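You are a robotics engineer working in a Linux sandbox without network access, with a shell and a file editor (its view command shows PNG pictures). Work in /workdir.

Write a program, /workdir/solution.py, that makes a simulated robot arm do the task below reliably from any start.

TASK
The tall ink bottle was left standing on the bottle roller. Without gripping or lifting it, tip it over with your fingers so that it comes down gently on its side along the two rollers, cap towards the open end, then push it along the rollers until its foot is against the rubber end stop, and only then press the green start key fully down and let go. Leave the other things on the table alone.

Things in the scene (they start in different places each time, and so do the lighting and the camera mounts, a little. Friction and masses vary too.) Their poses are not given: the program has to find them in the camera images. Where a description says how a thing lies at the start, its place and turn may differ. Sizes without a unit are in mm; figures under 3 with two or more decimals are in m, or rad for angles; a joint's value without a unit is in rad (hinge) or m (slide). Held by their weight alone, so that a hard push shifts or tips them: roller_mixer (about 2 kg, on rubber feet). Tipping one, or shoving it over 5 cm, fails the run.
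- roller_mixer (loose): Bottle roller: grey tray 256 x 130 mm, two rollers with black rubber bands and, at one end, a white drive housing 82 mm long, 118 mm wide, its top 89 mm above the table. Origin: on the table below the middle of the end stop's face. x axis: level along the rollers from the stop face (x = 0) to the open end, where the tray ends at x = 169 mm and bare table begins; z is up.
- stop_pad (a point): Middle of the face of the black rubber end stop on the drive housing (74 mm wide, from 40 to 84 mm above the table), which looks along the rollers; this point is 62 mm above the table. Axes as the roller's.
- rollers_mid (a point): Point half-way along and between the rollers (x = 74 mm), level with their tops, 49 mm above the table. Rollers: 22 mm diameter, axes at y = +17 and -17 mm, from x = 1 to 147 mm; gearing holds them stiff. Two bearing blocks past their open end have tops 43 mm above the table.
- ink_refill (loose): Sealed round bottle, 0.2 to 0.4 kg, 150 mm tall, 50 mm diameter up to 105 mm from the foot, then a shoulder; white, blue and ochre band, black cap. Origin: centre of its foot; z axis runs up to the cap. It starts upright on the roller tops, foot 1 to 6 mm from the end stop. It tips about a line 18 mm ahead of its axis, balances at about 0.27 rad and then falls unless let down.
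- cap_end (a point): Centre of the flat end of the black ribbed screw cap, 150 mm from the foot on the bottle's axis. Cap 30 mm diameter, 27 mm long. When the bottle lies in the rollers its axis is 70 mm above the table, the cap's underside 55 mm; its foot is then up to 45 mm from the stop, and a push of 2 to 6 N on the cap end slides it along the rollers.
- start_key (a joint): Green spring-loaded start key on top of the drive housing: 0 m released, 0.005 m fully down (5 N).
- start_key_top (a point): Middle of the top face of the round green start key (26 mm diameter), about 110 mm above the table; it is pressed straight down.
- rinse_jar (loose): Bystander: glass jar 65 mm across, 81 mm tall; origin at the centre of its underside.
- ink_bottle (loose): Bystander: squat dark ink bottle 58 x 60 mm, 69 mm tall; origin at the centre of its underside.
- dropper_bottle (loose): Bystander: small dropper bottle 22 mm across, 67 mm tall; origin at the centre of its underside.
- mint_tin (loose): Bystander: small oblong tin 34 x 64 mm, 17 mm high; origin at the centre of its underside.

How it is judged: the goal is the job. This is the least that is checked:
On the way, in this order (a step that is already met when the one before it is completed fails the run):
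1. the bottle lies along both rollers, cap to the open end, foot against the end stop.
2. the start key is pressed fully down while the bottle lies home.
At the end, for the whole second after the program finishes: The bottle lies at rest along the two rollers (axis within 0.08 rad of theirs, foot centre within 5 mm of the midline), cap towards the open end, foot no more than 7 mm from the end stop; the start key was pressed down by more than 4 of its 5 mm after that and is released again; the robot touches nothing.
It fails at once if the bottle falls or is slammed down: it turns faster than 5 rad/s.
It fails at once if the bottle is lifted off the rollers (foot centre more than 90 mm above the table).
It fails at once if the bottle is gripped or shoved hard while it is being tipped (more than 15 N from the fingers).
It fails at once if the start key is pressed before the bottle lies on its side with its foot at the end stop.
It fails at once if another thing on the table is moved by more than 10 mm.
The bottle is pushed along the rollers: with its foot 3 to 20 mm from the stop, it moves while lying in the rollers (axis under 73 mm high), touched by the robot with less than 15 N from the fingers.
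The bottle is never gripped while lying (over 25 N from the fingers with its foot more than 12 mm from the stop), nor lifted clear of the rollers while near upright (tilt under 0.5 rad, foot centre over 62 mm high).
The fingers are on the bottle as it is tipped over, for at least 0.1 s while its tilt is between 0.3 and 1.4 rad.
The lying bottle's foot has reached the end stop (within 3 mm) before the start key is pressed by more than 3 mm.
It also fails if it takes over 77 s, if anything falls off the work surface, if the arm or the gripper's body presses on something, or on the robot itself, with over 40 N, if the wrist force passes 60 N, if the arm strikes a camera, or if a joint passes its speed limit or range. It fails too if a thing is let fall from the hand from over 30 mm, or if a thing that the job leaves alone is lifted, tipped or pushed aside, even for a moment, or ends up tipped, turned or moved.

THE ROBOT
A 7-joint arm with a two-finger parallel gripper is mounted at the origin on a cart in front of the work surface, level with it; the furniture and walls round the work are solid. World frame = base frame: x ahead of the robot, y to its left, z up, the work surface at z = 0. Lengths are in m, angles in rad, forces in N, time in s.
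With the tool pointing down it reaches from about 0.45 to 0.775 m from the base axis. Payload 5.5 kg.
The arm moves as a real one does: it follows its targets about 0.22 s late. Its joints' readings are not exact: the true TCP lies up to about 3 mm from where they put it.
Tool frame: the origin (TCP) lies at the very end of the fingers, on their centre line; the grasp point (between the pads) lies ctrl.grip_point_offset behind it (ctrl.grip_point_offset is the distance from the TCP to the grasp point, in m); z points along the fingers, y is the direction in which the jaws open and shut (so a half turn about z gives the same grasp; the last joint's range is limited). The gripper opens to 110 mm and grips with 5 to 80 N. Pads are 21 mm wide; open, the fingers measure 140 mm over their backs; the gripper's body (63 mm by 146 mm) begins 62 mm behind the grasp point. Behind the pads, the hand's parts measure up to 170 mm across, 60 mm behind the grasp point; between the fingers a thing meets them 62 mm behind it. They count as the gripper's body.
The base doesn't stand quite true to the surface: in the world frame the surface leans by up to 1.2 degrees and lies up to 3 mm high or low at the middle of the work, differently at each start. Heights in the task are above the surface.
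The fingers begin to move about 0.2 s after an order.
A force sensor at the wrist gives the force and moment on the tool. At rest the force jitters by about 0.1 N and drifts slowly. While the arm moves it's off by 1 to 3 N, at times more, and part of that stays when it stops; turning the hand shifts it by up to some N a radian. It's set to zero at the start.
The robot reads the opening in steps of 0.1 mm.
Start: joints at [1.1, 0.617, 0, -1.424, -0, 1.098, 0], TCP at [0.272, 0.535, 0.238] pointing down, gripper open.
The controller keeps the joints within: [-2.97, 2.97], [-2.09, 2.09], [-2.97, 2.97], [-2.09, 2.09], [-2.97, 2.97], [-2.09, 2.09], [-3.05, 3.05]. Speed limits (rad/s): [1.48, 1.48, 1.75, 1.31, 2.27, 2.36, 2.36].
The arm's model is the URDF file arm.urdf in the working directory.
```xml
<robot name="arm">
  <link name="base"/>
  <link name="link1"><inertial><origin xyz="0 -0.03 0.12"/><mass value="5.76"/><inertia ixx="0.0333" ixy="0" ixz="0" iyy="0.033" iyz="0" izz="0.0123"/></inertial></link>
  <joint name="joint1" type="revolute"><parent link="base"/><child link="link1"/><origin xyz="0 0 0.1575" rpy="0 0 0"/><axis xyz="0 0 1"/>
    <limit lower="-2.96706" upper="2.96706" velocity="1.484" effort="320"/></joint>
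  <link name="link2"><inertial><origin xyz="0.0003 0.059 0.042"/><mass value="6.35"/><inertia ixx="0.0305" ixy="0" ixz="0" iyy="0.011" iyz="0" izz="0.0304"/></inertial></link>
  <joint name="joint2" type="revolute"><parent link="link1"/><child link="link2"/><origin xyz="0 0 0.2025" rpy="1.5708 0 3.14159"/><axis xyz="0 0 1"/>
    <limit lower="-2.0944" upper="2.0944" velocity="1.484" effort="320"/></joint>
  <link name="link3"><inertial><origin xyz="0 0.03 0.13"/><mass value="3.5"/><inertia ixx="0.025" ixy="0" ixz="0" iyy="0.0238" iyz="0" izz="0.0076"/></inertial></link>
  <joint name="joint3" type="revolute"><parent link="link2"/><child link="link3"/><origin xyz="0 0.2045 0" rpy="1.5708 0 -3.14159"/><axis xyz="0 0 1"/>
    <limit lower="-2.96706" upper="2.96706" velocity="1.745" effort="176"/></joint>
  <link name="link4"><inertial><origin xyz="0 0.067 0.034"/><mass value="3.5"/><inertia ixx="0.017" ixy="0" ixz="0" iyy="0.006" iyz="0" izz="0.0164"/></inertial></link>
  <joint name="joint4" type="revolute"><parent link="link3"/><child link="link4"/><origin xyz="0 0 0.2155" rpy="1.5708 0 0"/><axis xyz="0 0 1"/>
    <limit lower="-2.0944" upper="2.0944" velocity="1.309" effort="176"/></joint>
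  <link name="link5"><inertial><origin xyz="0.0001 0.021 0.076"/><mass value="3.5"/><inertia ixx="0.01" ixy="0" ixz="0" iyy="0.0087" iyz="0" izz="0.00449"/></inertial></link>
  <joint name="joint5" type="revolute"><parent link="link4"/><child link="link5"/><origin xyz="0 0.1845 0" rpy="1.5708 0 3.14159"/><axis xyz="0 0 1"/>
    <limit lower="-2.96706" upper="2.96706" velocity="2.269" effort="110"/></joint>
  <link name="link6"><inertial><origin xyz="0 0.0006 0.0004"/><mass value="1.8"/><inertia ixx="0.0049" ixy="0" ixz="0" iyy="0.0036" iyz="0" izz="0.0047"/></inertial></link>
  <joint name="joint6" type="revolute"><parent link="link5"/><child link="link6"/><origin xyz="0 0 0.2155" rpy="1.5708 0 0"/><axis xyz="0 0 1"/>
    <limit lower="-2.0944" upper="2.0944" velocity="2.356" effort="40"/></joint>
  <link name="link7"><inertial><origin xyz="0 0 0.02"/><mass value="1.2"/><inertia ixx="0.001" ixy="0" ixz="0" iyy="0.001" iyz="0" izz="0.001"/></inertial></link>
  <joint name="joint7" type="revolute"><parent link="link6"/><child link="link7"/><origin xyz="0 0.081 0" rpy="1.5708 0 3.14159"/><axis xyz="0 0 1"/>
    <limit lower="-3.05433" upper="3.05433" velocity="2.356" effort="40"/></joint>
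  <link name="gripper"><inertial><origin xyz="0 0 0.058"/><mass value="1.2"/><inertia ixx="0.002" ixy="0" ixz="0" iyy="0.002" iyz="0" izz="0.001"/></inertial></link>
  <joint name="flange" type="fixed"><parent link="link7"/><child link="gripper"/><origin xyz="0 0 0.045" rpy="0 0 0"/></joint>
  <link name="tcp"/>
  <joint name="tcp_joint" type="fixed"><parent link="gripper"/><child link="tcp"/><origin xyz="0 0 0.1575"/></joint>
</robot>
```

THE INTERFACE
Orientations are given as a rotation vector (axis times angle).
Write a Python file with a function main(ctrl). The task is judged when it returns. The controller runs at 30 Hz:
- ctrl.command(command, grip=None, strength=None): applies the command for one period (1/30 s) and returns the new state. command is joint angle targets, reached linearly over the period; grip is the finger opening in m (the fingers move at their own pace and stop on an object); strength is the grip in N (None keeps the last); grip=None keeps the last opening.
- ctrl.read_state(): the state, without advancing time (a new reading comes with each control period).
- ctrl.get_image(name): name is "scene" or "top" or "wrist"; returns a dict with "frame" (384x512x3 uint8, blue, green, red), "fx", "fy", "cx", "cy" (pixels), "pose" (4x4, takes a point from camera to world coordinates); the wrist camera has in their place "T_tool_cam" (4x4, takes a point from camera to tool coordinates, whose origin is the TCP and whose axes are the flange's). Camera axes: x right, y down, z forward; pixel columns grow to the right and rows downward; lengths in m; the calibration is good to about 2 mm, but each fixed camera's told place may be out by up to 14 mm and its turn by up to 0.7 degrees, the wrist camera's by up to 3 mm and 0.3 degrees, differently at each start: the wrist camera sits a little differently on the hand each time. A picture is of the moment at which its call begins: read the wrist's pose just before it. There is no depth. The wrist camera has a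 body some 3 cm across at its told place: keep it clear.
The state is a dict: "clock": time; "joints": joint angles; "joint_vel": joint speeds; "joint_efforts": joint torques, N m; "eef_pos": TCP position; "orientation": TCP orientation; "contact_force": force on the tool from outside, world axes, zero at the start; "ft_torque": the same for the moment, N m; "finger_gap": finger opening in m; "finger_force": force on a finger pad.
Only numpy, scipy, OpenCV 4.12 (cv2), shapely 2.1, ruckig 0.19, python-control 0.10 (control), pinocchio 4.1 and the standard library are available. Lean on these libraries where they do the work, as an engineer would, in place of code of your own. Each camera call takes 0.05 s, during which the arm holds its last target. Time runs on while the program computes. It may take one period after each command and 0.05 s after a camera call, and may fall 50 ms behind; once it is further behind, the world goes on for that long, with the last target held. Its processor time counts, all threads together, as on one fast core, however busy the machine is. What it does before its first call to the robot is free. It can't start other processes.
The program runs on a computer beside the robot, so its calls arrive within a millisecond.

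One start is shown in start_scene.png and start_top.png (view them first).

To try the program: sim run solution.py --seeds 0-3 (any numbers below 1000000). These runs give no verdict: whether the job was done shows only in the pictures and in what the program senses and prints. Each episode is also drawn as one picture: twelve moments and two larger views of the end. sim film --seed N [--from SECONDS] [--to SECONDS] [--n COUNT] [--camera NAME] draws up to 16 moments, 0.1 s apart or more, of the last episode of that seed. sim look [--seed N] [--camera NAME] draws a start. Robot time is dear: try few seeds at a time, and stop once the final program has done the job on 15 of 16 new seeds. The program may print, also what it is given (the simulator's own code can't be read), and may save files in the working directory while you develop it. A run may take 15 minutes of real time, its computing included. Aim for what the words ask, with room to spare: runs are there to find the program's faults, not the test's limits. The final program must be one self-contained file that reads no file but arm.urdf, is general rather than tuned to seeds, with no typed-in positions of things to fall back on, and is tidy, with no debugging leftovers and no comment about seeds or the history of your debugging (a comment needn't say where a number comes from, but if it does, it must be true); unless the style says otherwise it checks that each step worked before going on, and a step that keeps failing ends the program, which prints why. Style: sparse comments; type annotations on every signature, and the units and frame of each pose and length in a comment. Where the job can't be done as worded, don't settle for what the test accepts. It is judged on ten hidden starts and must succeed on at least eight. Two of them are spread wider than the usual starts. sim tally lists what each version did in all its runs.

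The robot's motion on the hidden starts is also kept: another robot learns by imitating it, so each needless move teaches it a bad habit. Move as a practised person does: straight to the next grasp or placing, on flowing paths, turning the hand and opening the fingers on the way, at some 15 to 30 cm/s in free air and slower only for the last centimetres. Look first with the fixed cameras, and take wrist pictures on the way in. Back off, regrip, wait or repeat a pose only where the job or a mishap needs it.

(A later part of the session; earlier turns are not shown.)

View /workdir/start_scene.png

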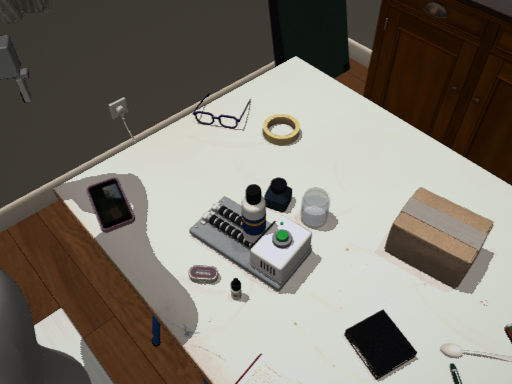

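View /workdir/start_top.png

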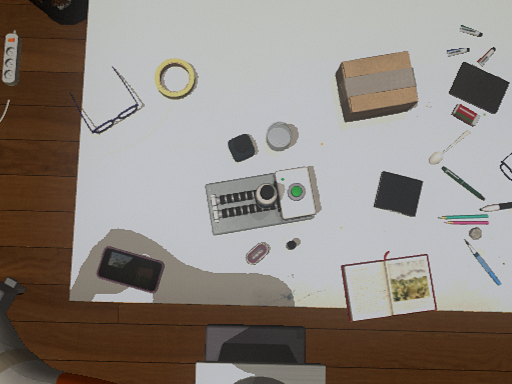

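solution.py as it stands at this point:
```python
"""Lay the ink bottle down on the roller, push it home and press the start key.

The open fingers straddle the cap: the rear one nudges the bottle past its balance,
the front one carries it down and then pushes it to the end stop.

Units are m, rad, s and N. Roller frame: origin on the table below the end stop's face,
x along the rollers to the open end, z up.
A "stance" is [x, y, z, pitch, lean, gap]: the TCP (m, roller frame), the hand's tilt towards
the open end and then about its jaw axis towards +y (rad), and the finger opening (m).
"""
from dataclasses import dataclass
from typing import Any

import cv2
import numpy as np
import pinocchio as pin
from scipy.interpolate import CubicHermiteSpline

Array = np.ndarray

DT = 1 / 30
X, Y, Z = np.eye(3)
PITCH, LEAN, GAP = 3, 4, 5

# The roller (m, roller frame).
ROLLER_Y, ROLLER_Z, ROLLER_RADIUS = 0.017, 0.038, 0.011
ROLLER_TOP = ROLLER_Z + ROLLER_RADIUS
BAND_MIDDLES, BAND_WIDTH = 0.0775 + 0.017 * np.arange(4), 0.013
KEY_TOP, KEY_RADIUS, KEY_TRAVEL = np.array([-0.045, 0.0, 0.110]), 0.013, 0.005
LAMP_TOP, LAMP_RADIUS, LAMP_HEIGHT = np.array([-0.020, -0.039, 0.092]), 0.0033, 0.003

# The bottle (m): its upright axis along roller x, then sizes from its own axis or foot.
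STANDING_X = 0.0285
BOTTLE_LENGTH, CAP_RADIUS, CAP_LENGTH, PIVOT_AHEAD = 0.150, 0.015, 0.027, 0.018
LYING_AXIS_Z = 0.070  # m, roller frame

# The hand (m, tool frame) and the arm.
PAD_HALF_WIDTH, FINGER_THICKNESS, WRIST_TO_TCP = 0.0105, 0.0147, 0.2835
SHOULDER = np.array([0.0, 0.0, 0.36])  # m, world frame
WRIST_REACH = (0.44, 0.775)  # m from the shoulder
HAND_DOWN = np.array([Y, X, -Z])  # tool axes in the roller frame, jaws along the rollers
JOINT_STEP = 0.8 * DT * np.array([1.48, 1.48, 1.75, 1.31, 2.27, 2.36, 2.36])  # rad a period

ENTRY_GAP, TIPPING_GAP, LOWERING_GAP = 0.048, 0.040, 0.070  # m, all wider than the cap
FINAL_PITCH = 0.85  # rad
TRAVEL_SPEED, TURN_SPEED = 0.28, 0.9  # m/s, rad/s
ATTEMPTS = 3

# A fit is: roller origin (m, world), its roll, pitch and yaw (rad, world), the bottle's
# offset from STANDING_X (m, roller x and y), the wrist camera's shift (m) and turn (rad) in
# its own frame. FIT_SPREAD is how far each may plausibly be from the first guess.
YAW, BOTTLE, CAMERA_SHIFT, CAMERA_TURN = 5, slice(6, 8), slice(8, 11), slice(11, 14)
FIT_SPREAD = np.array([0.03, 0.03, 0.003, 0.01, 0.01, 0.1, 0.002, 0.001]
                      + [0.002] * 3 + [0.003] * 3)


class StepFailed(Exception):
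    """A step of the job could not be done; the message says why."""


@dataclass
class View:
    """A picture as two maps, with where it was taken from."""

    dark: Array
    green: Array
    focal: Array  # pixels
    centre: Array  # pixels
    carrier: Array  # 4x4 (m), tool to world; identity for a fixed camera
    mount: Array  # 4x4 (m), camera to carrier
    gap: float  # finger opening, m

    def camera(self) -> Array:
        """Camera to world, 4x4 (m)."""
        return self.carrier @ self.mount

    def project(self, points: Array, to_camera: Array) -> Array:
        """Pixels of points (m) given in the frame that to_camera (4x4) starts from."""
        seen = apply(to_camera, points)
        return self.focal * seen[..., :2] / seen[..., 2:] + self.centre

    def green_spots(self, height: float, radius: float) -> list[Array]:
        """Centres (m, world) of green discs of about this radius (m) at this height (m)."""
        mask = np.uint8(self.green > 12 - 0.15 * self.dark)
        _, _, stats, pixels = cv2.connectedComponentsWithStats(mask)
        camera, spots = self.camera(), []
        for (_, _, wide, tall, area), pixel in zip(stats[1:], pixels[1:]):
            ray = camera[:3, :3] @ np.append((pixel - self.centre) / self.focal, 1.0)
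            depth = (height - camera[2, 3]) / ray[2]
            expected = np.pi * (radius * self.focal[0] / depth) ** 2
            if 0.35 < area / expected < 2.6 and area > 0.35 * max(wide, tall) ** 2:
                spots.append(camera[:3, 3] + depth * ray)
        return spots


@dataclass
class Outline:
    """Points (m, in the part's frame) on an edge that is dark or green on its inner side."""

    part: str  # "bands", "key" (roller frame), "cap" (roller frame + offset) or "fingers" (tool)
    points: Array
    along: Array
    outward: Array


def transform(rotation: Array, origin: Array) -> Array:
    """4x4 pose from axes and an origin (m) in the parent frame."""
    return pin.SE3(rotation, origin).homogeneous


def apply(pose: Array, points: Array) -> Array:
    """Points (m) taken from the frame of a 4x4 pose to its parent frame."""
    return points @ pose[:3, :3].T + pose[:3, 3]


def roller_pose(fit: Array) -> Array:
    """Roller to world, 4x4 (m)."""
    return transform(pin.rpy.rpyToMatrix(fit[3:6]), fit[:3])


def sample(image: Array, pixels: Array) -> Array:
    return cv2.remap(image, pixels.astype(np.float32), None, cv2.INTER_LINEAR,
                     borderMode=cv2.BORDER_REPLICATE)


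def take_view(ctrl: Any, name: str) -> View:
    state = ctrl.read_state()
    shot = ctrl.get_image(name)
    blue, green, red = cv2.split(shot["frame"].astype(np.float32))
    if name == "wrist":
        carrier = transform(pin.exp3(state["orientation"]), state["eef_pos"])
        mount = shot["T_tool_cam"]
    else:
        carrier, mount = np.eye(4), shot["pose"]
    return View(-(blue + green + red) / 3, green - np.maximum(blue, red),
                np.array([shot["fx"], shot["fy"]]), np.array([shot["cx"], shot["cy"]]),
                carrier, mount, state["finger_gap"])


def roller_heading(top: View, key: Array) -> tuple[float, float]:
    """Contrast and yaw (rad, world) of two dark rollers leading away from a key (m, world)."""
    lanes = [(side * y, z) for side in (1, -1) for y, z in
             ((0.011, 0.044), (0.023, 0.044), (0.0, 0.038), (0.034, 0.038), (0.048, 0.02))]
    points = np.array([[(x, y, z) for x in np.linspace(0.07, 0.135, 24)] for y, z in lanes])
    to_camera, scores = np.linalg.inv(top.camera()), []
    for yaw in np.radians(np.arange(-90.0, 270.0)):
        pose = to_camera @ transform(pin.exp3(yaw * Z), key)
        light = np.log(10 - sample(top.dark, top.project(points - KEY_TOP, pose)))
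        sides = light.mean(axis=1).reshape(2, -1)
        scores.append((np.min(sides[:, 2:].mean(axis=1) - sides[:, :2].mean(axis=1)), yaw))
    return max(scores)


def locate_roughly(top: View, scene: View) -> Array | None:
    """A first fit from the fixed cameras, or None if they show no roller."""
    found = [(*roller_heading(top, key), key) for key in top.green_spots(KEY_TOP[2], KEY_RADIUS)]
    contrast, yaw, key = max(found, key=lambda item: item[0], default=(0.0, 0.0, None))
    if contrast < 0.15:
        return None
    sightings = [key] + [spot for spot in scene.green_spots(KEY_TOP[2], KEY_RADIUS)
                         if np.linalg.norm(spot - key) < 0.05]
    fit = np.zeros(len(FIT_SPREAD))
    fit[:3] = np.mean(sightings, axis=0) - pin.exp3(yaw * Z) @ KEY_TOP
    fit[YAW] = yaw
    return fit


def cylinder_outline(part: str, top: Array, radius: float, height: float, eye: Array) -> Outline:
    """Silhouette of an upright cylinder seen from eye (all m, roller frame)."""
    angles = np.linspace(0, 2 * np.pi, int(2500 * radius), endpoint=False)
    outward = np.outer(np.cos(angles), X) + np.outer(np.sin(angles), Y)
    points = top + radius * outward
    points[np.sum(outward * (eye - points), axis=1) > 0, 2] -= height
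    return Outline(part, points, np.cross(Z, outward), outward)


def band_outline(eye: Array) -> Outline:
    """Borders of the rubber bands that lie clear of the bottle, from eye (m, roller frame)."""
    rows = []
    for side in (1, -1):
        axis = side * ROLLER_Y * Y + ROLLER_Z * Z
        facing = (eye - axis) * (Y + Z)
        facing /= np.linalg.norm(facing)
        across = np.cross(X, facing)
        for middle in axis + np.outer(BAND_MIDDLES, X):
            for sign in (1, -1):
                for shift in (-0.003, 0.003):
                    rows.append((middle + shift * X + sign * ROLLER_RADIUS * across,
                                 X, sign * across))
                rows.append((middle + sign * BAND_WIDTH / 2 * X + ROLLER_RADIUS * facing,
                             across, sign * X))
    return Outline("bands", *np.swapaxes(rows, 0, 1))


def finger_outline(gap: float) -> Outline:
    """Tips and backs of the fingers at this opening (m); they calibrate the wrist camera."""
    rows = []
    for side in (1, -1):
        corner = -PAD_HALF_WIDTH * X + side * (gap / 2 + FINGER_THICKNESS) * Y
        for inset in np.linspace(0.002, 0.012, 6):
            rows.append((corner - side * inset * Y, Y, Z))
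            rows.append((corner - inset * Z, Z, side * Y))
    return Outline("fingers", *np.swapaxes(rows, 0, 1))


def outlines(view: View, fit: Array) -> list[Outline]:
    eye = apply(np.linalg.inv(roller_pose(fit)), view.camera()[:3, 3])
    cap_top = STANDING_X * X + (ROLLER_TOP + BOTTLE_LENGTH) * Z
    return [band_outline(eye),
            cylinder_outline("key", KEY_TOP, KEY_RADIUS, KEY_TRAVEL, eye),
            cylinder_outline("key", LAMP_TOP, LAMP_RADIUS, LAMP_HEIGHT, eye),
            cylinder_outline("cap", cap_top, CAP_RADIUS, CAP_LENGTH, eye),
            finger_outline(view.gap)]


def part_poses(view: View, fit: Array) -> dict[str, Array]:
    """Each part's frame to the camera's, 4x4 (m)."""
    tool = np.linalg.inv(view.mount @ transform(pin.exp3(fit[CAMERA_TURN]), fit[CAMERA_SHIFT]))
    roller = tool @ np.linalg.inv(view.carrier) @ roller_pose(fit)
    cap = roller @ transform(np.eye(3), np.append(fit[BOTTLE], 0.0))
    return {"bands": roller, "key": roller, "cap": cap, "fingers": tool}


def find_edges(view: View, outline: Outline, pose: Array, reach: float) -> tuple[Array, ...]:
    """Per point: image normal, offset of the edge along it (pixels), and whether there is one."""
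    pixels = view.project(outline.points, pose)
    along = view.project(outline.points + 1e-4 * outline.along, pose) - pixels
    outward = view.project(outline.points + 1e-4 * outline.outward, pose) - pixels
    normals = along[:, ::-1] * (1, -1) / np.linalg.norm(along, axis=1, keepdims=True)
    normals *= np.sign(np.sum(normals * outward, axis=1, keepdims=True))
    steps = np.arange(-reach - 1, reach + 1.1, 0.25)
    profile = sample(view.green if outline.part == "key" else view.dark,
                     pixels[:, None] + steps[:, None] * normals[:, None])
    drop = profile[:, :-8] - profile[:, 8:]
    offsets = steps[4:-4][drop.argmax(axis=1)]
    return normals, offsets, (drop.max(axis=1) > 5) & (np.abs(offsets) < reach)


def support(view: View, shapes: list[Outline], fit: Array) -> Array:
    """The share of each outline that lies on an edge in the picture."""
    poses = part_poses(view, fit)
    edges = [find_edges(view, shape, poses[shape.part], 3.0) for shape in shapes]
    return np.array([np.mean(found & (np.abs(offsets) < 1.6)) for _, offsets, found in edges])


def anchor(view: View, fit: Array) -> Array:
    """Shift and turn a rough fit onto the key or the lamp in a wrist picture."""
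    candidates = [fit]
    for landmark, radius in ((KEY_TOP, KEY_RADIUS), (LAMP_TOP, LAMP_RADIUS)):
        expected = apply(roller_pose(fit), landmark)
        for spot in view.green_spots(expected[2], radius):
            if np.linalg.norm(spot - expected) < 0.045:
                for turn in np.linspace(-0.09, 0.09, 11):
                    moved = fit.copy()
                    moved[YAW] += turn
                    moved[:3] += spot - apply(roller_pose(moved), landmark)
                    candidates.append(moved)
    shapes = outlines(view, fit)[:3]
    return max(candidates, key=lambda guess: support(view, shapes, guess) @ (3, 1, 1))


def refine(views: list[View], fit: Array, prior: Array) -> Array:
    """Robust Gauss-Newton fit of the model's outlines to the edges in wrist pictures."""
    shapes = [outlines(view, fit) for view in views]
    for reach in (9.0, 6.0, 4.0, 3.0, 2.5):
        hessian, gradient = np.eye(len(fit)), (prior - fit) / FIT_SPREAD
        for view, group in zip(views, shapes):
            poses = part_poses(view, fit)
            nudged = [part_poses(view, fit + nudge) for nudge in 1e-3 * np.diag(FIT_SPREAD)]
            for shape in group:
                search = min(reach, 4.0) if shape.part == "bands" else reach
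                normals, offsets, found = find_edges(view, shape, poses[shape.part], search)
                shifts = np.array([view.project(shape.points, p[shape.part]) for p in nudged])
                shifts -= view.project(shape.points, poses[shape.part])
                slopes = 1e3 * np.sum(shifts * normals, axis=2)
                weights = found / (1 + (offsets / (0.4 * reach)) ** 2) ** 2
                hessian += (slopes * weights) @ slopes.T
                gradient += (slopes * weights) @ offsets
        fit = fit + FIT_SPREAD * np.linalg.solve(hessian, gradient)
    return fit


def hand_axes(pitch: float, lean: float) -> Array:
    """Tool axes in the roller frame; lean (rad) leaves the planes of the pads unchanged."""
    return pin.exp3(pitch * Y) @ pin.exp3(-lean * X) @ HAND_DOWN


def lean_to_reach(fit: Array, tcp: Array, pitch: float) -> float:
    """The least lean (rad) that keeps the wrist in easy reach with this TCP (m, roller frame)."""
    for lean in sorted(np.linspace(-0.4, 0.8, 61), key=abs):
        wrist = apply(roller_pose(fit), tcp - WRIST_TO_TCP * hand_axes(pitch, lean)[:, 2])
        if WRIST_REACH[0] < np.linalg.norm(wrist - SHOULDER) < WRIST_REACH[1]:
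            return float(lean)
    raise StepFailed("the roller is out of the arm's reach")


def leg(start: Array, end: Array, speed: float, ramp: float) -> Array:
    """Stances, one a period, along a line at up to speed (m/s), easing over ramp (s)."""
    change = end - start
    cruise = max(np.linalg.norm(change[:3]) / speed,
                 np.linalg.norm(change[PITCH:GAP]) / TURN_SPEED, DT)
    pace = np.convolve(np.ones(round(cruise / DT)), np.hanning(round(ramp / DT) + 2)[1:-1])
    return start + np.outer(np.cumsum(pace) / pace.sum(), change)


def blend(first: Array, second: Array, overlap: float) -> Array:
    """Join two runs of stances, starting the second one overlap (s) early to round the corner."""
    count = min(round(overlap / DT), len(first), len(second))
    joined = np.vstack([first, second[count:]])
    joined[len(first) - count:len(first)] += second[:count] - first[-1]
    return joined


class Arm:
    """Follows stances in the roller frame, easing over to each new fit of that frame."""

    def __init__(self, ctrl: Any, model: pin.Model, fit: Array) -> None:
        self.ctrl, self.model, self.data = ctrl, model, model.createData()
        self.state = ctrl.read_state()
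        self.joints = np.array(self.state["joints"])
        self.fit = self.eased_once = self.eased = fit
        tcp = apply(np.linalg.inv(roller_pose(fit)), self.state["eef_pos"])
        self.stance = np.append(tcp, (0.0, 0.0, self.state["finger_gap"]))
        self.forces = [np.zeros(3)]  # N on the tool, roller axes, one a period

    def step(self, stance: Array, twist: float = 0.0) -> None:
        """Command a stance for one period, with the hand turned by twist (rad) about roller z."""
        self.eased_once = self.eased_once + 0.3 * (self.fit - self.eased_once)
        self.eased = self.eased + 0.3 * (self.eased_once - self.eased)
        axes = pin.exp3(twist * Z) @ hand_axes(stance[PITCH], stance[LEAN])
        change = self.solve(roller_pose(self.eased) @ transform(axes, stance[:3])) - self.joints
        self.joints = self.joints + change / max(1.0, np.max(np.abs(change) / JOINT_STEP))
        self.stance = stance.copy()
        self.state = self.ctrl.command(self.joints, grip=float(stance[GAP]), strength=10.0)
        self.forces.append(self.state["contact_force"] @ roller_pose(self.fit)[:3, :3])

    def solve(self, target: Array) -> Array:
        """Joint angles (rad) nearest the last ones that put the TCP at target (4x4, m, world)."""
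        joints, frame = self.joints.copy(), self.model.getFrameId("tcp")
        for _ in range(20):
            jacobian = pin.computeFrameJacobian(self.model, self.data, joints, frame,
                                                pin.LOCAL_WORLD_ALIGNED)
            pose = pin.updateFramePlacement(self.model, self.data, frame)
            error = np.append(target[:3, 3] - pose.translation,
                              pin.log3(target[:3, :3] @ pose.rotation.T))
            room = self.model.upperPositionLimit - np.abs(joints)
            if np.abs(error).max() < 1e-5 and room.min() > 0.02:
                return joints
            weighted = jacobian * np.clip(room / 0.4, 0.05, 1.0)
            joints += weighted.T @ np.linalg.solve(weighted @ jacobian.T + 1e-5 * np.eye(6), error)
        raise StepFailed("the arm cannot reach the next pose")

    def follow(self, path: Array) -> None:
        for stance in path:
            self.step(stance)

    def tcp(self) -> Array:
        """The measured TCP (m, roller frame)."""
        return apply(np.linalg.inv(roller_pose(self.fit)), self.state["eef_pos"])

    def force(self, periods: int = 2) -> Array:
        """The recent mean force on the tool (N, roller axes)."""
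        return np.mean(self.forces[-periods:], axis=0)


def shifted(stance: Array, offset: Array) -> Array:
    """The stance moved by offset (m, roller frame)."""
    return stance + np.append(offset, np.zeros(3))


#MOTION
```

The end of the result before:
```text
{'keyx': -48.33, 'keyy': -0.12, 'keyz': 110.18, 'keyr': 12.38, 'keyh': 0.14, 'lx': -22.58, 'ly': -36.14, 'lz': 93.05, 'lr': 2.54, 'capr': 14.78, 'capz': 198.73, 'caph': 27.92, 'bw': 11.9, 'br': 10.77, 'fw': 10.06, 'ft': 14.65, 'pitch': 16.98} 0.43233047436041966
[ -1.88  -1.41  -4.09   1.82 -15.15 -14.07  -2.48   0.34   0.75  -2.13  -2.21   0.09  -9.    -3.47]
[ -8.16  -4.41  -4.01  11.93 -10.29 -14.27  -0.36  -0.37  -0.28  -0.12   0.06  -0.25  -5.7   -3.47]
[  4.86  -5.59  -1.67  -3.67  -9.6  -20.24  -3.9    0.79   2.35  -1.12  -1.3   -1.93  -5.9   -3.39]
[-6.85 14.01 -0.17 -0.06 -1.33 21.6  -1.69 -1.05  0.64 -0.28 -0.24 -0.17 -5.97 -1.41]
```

```bash
cd /workdir; cat > motion.txt <<'E'
def tipping_stance(fit: Array, tilt: float, leans: tuple[float, float]) -> Array:
    """The stance around the cap at this bottle tilt (rad); leans (rad) are the first and last."""
    share = min(tilt / (np.pi / 2), 1.0)
    pitch, lean = FINAL_PITCH * share, leans[0] + share * (leans[1] - leans[0])
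    gap = np.interp(tilt, (0.0, 0.05, 0.5, 1.3),
                    (ENTRY_GAP, TIPPING_GAP, TIPPING_GAP, LOWERING_GAP))
    play = np.interp(tilt, (0.0, 0.7), (ENTRY_GAP / 2 - CAP_RADIUS, 0.0))  # m, cap to front pad
    depth = 0.014 + 0.003 * share  # m from the fingertips to the cap's rim
    pivot = np.append(fit[BOTTLE], ROLLER_TOP) + (STANDING_X + PIVOT_AHEAD) * X
    rim = pivot + pin.exp3(tilt * Y) @ ((CAP_RADIUS - PIVOT_AHEAD) * X + BOTTLE_LENGTH * Z)
    tcp = rim + hand_axes(pitch, lean) @ ((play - gap / 2) * Y + depth * Z)
    return np.append(tcp, (pitch, lean, gap))


def straddle_cap(arm: Arm, leans: tuple[float, float]) -> None:
    """Fly to the bottle, fitting the roller to wrist pictures on the way, and reach down."""
    prior, views = arm.fit, []
    above = shifted(tipping_stance(prior, 0.0, leans), 0.040 * Z)
    path = leg(arm.stance, above, TRAVEL_SPEED, 1.0)
    jaws = pin.exp3(arm.state["orientation"])[:, 1] @ roller_pose(prior)[:3, :3]
    left = np.linalg.norm(path[:, :3] - above[:3], axis=1)  # m still to go
    twists = np.arctan2(jaws[1], jaws[0]) * left / left[0]
    picture_steps = (len(path) - 24, len(path) - 11)
    for index in range(len(path) - 5):
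        arm.step(path[index], twists[index])
        if index in picture_steps:
            views.append(take_view(arm.ctrl, "wrist"))
            arm.fit = refine(views, anchor(views[-1], arm.fit), prior)
    print([support(v, outlines(v, arm.fit), arm.fit).round(2) for v in views], ((arm.fit-prior)*1e3).round(1))
    arm.follow(leg(arm.stance, tipping_stance(arm.fit, 0.0, leans), 0.10, 0.45))


def lay_down(arm: Arm, leans: tuple[float, float]) -> None:
    tilt = CubicHermiteSpline((0.0, 0.5, 1.4, 2.3, 3.1, 3.7),
                              (0.0, 0.13, 0.45, 1.03, 1.50, 1.61),
                              (0.0, 0.38, 0.38, 0.80, 0.28, 0.0))
    for time in np.arange(DT, tilt.x[-1], DT):
        arm.step(tipping_stance(arm.fit, float(tilt(time)), leans))


def push_home(arm: Arm) -> None:
    axes = hand_axes(arm.stance[PITCH], arm.stance[LEAN])
    corner = np.clip(arm.stance[LEAN] / 0.1, -1.0, 1.0) * PAD_HALF_WIDTH
    fingertip = axes @ (corner * X + arm.stance[GAP] / 2 * Y)
    home = np.append(BOTTLE_LENGTH * X + LYING_AXIS_Z * Z - fingertip, arm.stance[3:])
    ready = shifted(home, (STANDING_X + arm.fit[BOTTLE][0] + PIVOT_AHEAD + 0.012) * X)
    clear = shifted(arm.stance, (ready[0] - arm.stance[0]) * X)
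    arm.follow(blend(leg(arm.stance, clear, 0.12, 0.4), leg(clear, ready, 0.12, 0.4), 0.3))
    near = shifted(home, 0.008 * X)
    path = blend(leg(ready, near, 0.04, 0.3), leg(near, shifted(home, -0.008 * X), 0.008, 0.3), 0.3)
    zero = arm.force(4)
    for stance in path:
        arm.step(stance)
        if (arm.force(1) - zero)[0] > 8:
            break
    print("stop", (arm.tcp() - home[:3]) * 1e3)


def press_key(arm: Arm) -> None:
    top = np.append(KEY_TOP, (0.0, lean_to_reach(arm.fit, KEY_TOP, 0.0), 0.0))
    back = shifted(arm.stance, 0.010 * X)
    up = shifted(back, 0.045 * Z)
    over, near = shifted(top, 0.030 * Z), shifted(top, 0.004 * Z)
    path = blend(leg(arm.stance, back, 0.1, 0.2), leg(back, up, 0.15, 0.4), 0.15)
    path = blend(path, leg(up, over, TRAVEL_SPEED, 0.6), 0.4)
    arm.follow(blend(path, leg(over, near, 0.08, 0.4), 0.35))
    zero = arm.force(4)
    for stance in leg(near, shifted(top, -0.012 * Z), 0.008, 0.1):
        arm.step(stance)
        if (arm.force(1) - zero)[2] > 8:
            break
    print("key", (arm.tcp() - top[:3]) * 1e3)
    arm.follow(leg(arm.stance, over, 0.12, 0.25))
    arm.follow([over] * 8)


def main(ctrl: Any) -> None:
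    model = pin.buildModelFromUrdf("arm.urdf")
    fit = locate_roughly(take_view(ctrl, "top"), take_view(ctrl, "scene"))
    ends = [tipping_stance(fit, tilt, (0.0, 0.0)) for tilt in (0.0, np.pi / 2)]
    leans = tuple(lean_to_reach(fit, stance[:3], stance[PITCH]) for stance in ends)
    arm = Arm(ctrl, model, fit)
    straddle_cap(arm, leans)
    lay_down(arm, leans)
    push_home(arm)
    press_key(arm)
E
python3 - <<'E'
s=open('solution.py').read()
s=s.replace("0.0775 + 0.017 * np.arange(4), 0.013","0.079 + 0.017 * np.arange(4), 0.012")
s=s.replace("[-0.045, 0.0, 0.110]), 0.013","[-0.0468, 0.0, 0.110]), 0.0125")
s=s.replace("[-0.020, -0.039, 0.092]), 0.0033","[-0.021, -0.036, 0.093]), 0.0027")
s=s.replace("KEY_RADIUS, KEY_TRAVEL, eye","KEY_RADIUS, 0.001, eye").replace("= 0.0105, 0.0147","= 0.0102, 0.0147").replace("[0.003] * 3","[0.005] * 3")
s=s.replace("#MOTION\n",open('motion.txt').read())
open('solution.py','w').write(s)
E
cat > wrap.txt <<'E'

import pickle as _pk, sys as _sys
_main=main; _L={'t':[],'im':[],'extra':[]}; _A=[]
_step=Arm.step
def _st(self,*a,**k):
    _step(self,*a,**k); f=_sys._getframe(); ph=''
    while f:
        if f.f_code.co_name in('straddle_cap','lay_down','push_home','press_key'): ph=f.f_code.co_name
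        f=f.f_back
    _L['t'].append((ph,self.stance,self.tcp(),self.forces[-1],self.state,self.joints)); _L['fit']=self.fit
Arm.step=_st
class _C:
    def __init__(s,c): s.c=c
    def __getattr__(s,n): return getattr(s.c,n)
    def get_image(s,n):
        st=s.c.read_state(); im=s.c.get_image(n); _L['im'].append((n,st,im)); return im
def main(ctrl):
    try:
        _main(_C(ctrl))
        for n in ('wrist','scene'): _L['extra'].append((n,ctrl.read_state(),ctrl.get_image(n)))
    finally:
        h=int(_L['im'][0][2]['frame'].astype(int).sum()); print('LOG',h); _pk.dump(_L,open(f'd/L{h}.pkl','wb'))
E
cat > go.sh <<'E'
cat solution.py wrap.txt > dev.py; sim run dev.py --seeds $1 > out.txt; grep -v -E "LOG|printed:" out.txt
awk '/^seed [0-9]+:/{s=$2+0} /LOG/{print s,$2}' out.txt | while read s h; do mv d/L$h.pkl d/r$s.pkl; done
E
cat > pl.py <<'E'
import pickle,sys,numpy as np,matplotlib; matplotlib.use('Agg'); import matplotlib.pyplot as p
ss=sys.argv[1:]; f,a=p.subplots(len(ss),2,figsize=(20,4.2*len(ss)),squeeze=False,width_ratios=(2,1))
for s,ax in zip(ss,a):
    L=pickle.load(open(f'd/r{s}.pkl','rb'))['t']; t=np.array([l[4]['clock'] for l in L])
    ax[0].plot(t,[l[3] for l in L]); ax[0].plot(t,[l[4]['finger_force'] for l in L],'k'); ax[0].grid(); ax[0].set_title(s)
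    for i in range(1,len(L)):
        if L[i][0]!=L[i-1][0]: ax[0].axvline(t[i],c='r')
    P=np.array([l[4]['eef_pos'] for l in L]); ax[1].plot(t,[l[2] for l in L]); ax[1].plot(t,[l[4]['finger_gap'] for l in L]); ax[1].plot(t[1:],np.linalg.norm(np.diff(P,axis=0),axis=1)/np.diff(t),'k'); ax[1].set_ylim(-.06,.35); ax[1].grid()
p.tight_layout(); p.savefig('p.png',dpi=90)
E
sh go.sh 2; python3 pl.py 2
```

```text
seed 2: stopped at 7.72 s: the force at the wrist passed 60 N (7.72 s)
  peaks (forces smoothed over 0.04 s; joint_speed as a share of its limit): {'wrist_N': 60.29, 'joint_speed': 0.31}
    [array([1.  , 0.  , 0.  , 0.38, 0.83]), array([1.  , 0.77, 1.  , 0.81, 0.79])] [ -0.9  -7.1  -3.1  -0.7  -4.1 -12.1  -1.3   0.2  -0.3  -1.8  -3.    3.3
      -4.   -5.1]
seed 2 drawn, picture: /workdir/pics/film_32_2.png
1 run
```

View /workdir/pics/film_32_2.png

```bash
cd /workdir; ls -la d/r* p.png; cat out.txt
```

View /workdir/p.png

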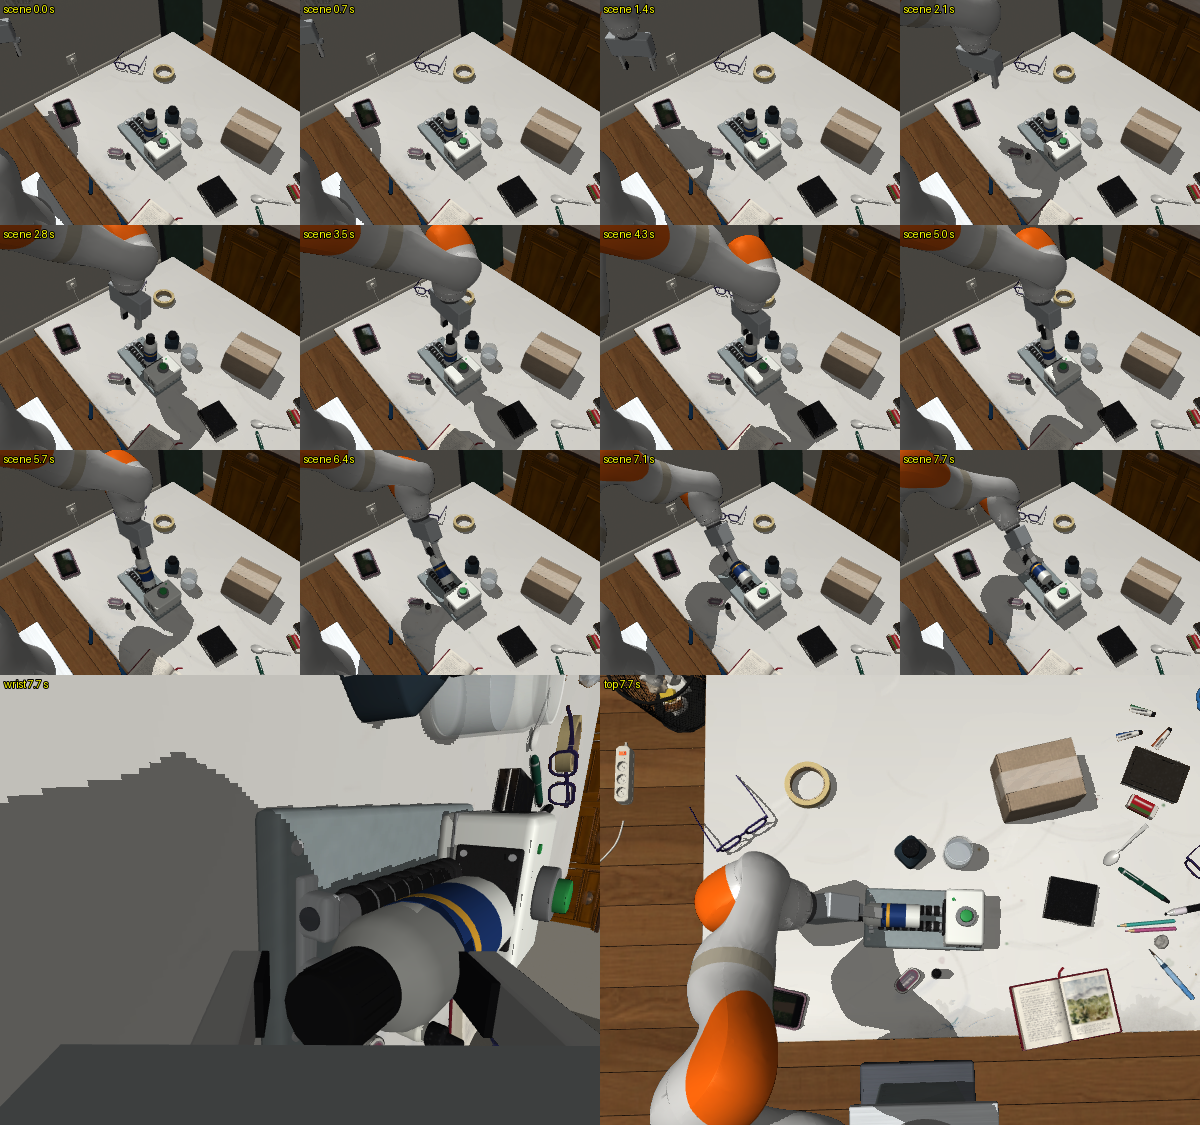

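```text
-rw-r--r-- 1 agent agent 2543820 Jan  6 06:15 d/r2.pkl
-rw-r--r-- 1 agent agent   83549 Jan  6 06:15 p.png
seed 2: stopped at 7.72 s: the force at the wrist passed 60 N (7.72 s)
  peaks (forces smoothed over 0.04 s; joint_speed as a share of its limit): {'wrist_N': 60.29, 'joint_speed': 0.31}
  printed:
    [array([1.  , 0.  , 0.  , 0.38, 0.83]), array([1.  , 0.77, 1.  , 0.81, 0.79])] [ -0.9  -7.1  -3.1  -0.7  -4.1 -12.1  -1.3   0.2  -0.3  -1.8  -3.    3.3
      -4.   -5.1]
    LOG 75586719
seed 2 drawn, picture: /workdir/pics/film_32_2.png
1 run
```

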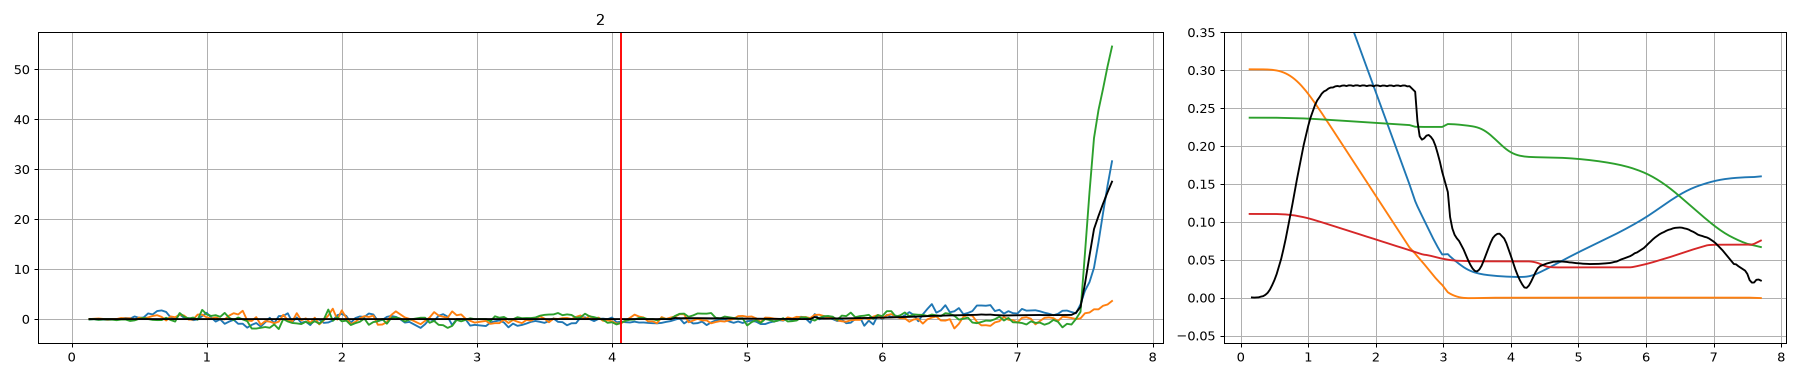

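```bash
cd /workdir; sed -i 's/0.048, 0.040, 0.070/0.048, 0.040, 0.096/; s/(0.0, 0.05, 0.5, 1.3)/(0.0, 0.05, 0.5, 1.45)/' solution.py
python3 - <<'E'
s=open('solution.py').read()
s=s.replace("""roller_pose(self.fit)[:3, :3])

""","""roller_pose(self.fit)[:3, :3])
        if np.linalg.norm(self.forces[-1]) > FORCE_LIMIT:
            self.ctrl.command(self.state["joints"])
            raise StepFailed("the hand ran into something")

""",1).replace("ATTEMPTS = 3\n","FORCE_LIMIT = 25.0  # N\nATTEMPTS = 3\n")
open('solution.py','w').write(s)
E
sh go.sh 0-2; python3 pl.py 0 1 2
```

View /workdir/p.png

```text
seed 0: ran (17.63 s)
  peaks (forces smoothed over 0.04 s; joint_speed as a share of its limit): {'wrist_N': 23.2, 'joint_speed': 0.51}
    [array([1.  , 0.06, 0.  , 0.59, 0.92]), array([1.  , 0.68, 1.  , 0.97, 0.92])] [-4.  -0.6 -0.1 -0.8 -1.4 -4.2  0.   0.4 -1.6 -1.5 -0.9  2.2  2.4 -2.4]
    stop [-2.32287673 -0.02945923 -0.07647004]
    key [ 0.04378397 -0.03070102 -4.25167289]
seed 1: stopped at 15.33 s: the program stopped with an error, or used up its computing time (15.33 s)
  peaks (forces smoothed over 0.04 s; joint_speed as a share of its limit): {'wrist_N': 25.91, 'joint_speed': 0.8}
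    Traceback (most recent call last):
      File "/workdir/dev.py", line 479, in main
        _main(_C(ctrl))
        ~~~~~^^^^^^^^^^
      File "/workdir/dev.py", line 460, in main
        press_key(arm)
        ~~~~~~~~~^^^^^
      File "/workdir/dev.py", line 447, in press_key
        arm.follow(leg(arm.stance, over, 0.12, 0.25))
        ~~~~~~~~~~^^^^^^^^^^^^^^^^^^^^^^^^^^^^^^^^^^^
      File "/workdir/dev.py", line 359, in follow
        self.step(stance)
        ~~~~~~~~~^^^^^^^^
      File "/workdir/dev.py", line 466, in _st
        _step(self,*a,**k); f=_sys._getframe(); ph=''
        ~~~~~^^^^^^^^^^^^^
      File "/workdir/dev.py", line 339, in step
        raise StepFailed("the hand ran into something")
    program.StepFailed: the hand ran into something
    [array([0.98, 0.  , 0.83, 0.46, 0.92]), array([0.96, 1.  , 1.  , 0.73, 0.75])] [  0.5 -10.6  -1.6  14.4  -7.7   6.2  -0.9  -0.9   1.5  -0.8  -1.3   4.6
       2.7  -0.4]
    stop [-2.33881515 -0.21288609 -0.07890678]
    key [-0.03961031 -0.020953   -4.55008674]
seed 2: stopped at 15.33 s: the program stopped with an error, or used up its computing time (15.33 s)
  peaks (forces smoothed over 0.04 s; joint_speed as a share of its limit): {'wrist_N': 24.41, 'joint_speed': 0.73}
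    Traceback (most recent call last):
      File "/workdir/dev.py", line 479, in main
        _main(_C(ctrl))
        ~~~~~^^^^^^^^^^
      File "/workdir/dev.py", line 460, in main
        press_key(arm)
        ~~~~~~~~~^^^^^
      File "/workdir/dev.py", line 447, in press_key
        arm.follow(leg(arm.stance, over, 0.12, 0.25))
        ~~~~~~~~~~^^^^^^^^^^^^^^^^^^^^^^^^^^^^^^^^^^^
      File "/workdir/dev.py", line 359, in follow
        self.step(stance)
        ~~~~~~~~~^^^^^^^^
      File "/workdir/dev.py", line 466, in _st
        _step(self,*a,**k); f=_sys._getframe(); ph=''
        ~~~~~^^^^^^^^^^^^^
      File "/workdir/dev.py", line 339, in step
        raise StepFailed("the hand ran into something")
    program.StepFailed: the hand ran into something
    [array([1.  , 0.  , 0.  , 0.38, 0.83]), array([1.  , 0.77, 1.  , 0.81, 0.79])] [ -0.9  -7.1  -3.1  -0.7  -4.1 -12.1  -1.3   0.2  -0.3  -1.8  -3.    3.3
      -4.   -5.1]
    stop [-2.05709731 -0.08630901 -0.19335663]
    key [ 0.043733   -0.0382163  -5.40874294]
seed 0 drawn, picture: /workdir/pics/film_35_0.png
seed 1 drawn, picture: /workdir/pics/film_35_1.png
seed 2 drawn, picture: /workdir/pics/film_35_2.png
3 run
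```

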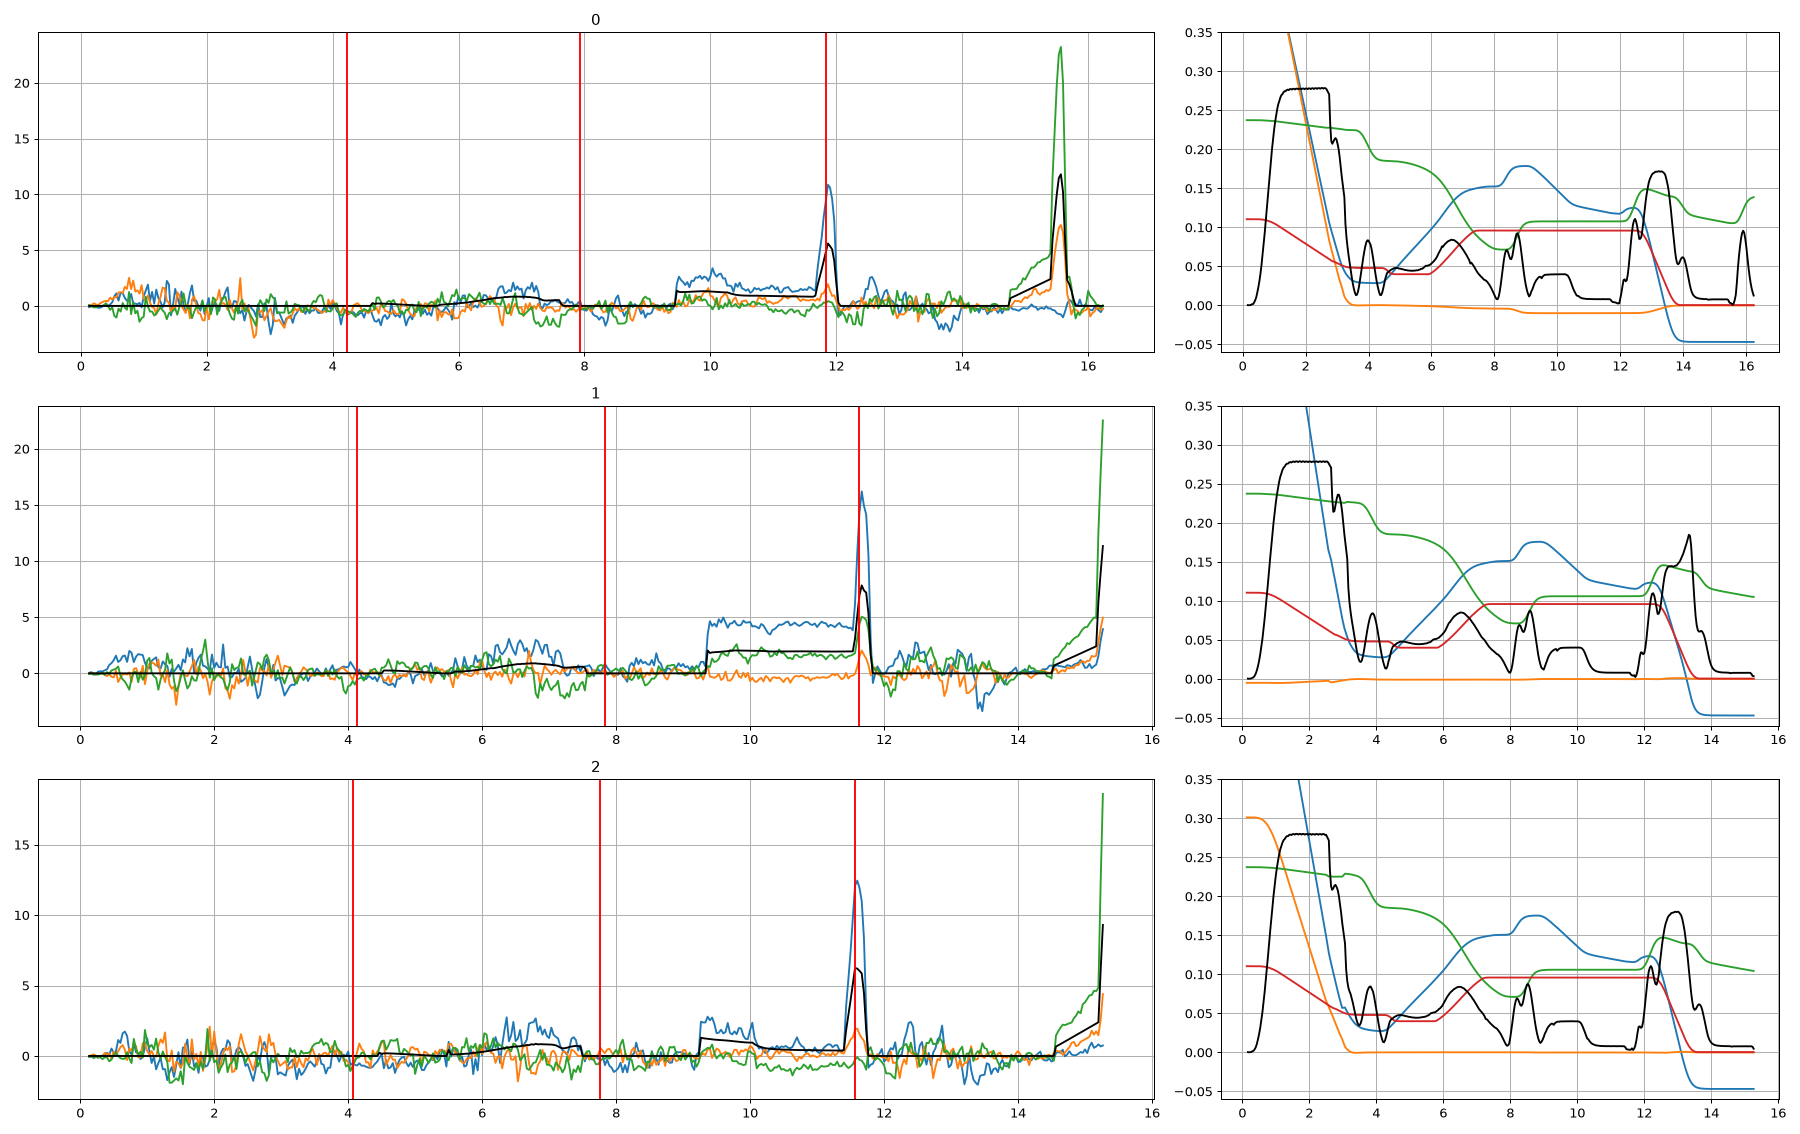

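```bash
cd /workdir; cat > pz.py <<'E'
import pickle,sys,numpy as np,matplotlib; matplotlib.use('Agg'); import matplotlib.pyplot as p
from solution import *
f,a=p.subplots(2,2,figsize=(18,11)); a=a.ravel()
for s in sys.argv[1:]:
    L=pickle.load(open(f'd/r{s}.pkl','rb'))['t']
    l=[x for x in L if x[0]=='lay_down']; a[0].plot(np.arange(len(l))/30,[x[4]['finger_force'] for x in l],'.-',label=s)
    l=[x for x in L if x[0]=='push_home']; l+=[x for x in L if x[0]=='press_key'][:10]
    if l:
        st=l[0][1]; o=hand_axes(st[3],st[4])@(np.clip(st[4]/.1,-1,1)*PAD_HALF_WIDTH*X+st[5]/2*Y)
        a[1].plot([(x[2]+o)[0]*1e3-150 for x in l],[x[4]['finger_force'] for x in l],'.-')
    l=[x for x in L if x[0]=='press_key' and x[2][0]<0 and x[2][2]<.116]; a[2].plot([x[2][2]*1e3 for x in l],[x[4]['finger_force'] for x in l],'.-')
a[3].plot([x[5] for x in L]); a[3].legend(range(1,8)); a[0].legend()
for x in a: x.grid()
p.tight_layout(); p.savefig('p.png',dpi=90)
E
python3 pz.py 0 2 1; sim film --seed 1 --from 4.1 --to 9.4 --n 16 --camera wrist
```

View /workdir/p.png

```text
picture: /workdir/pics/part_0_1.png
```

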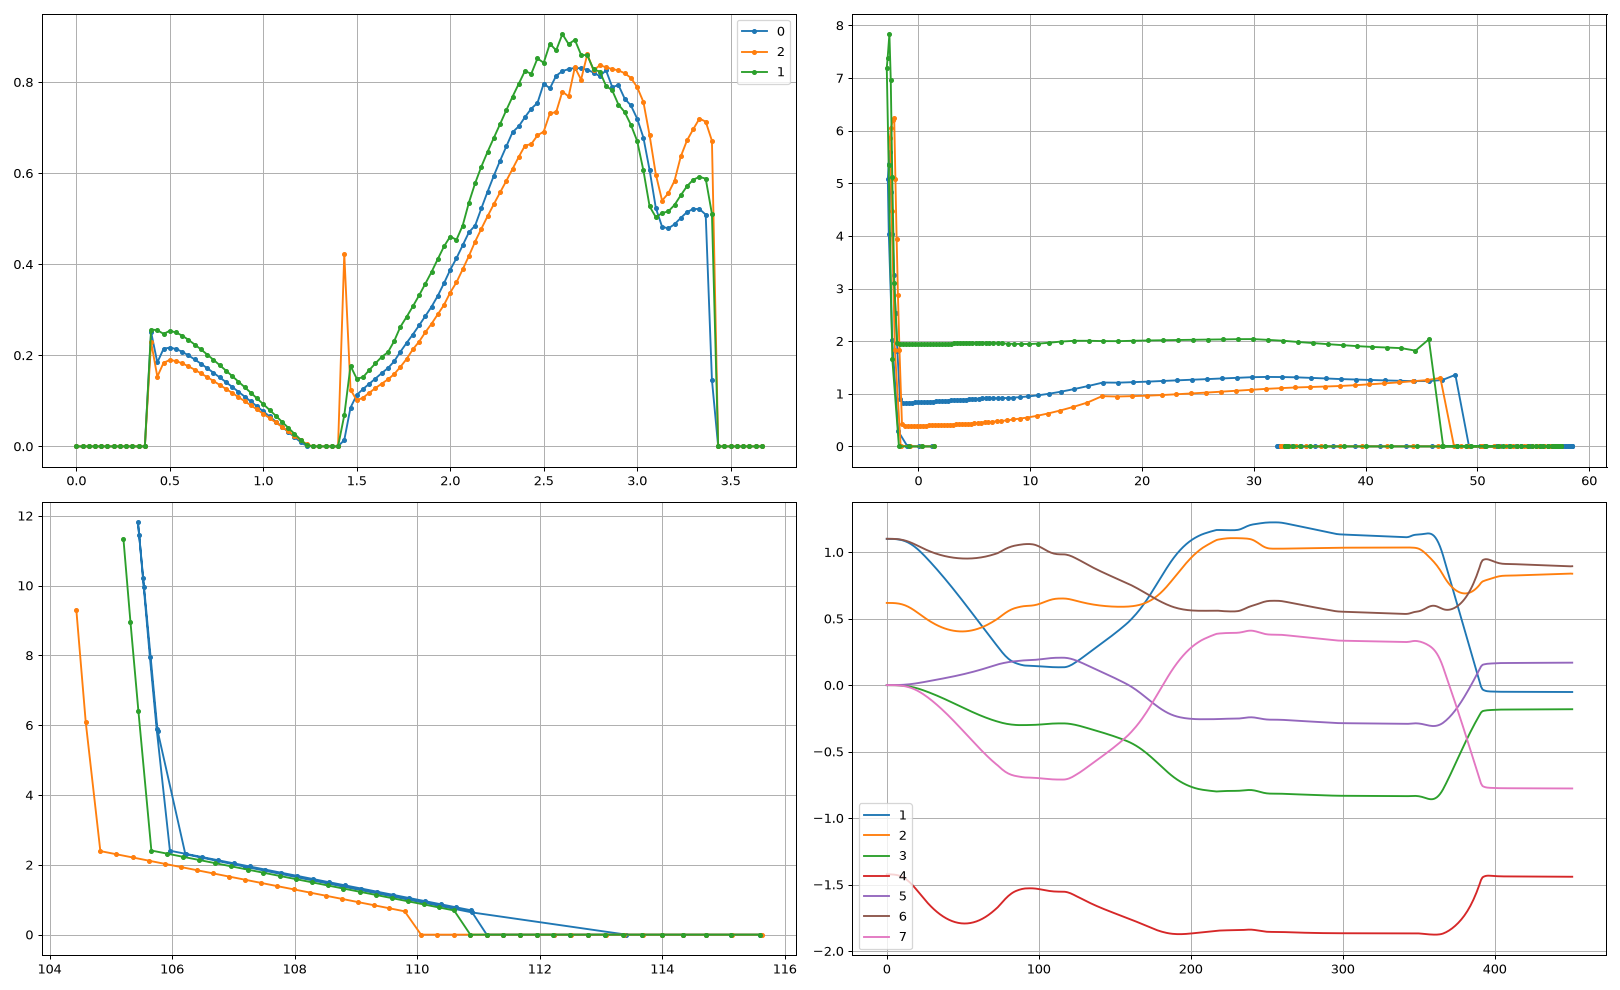

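View /workdir/pics/part_0_1.png

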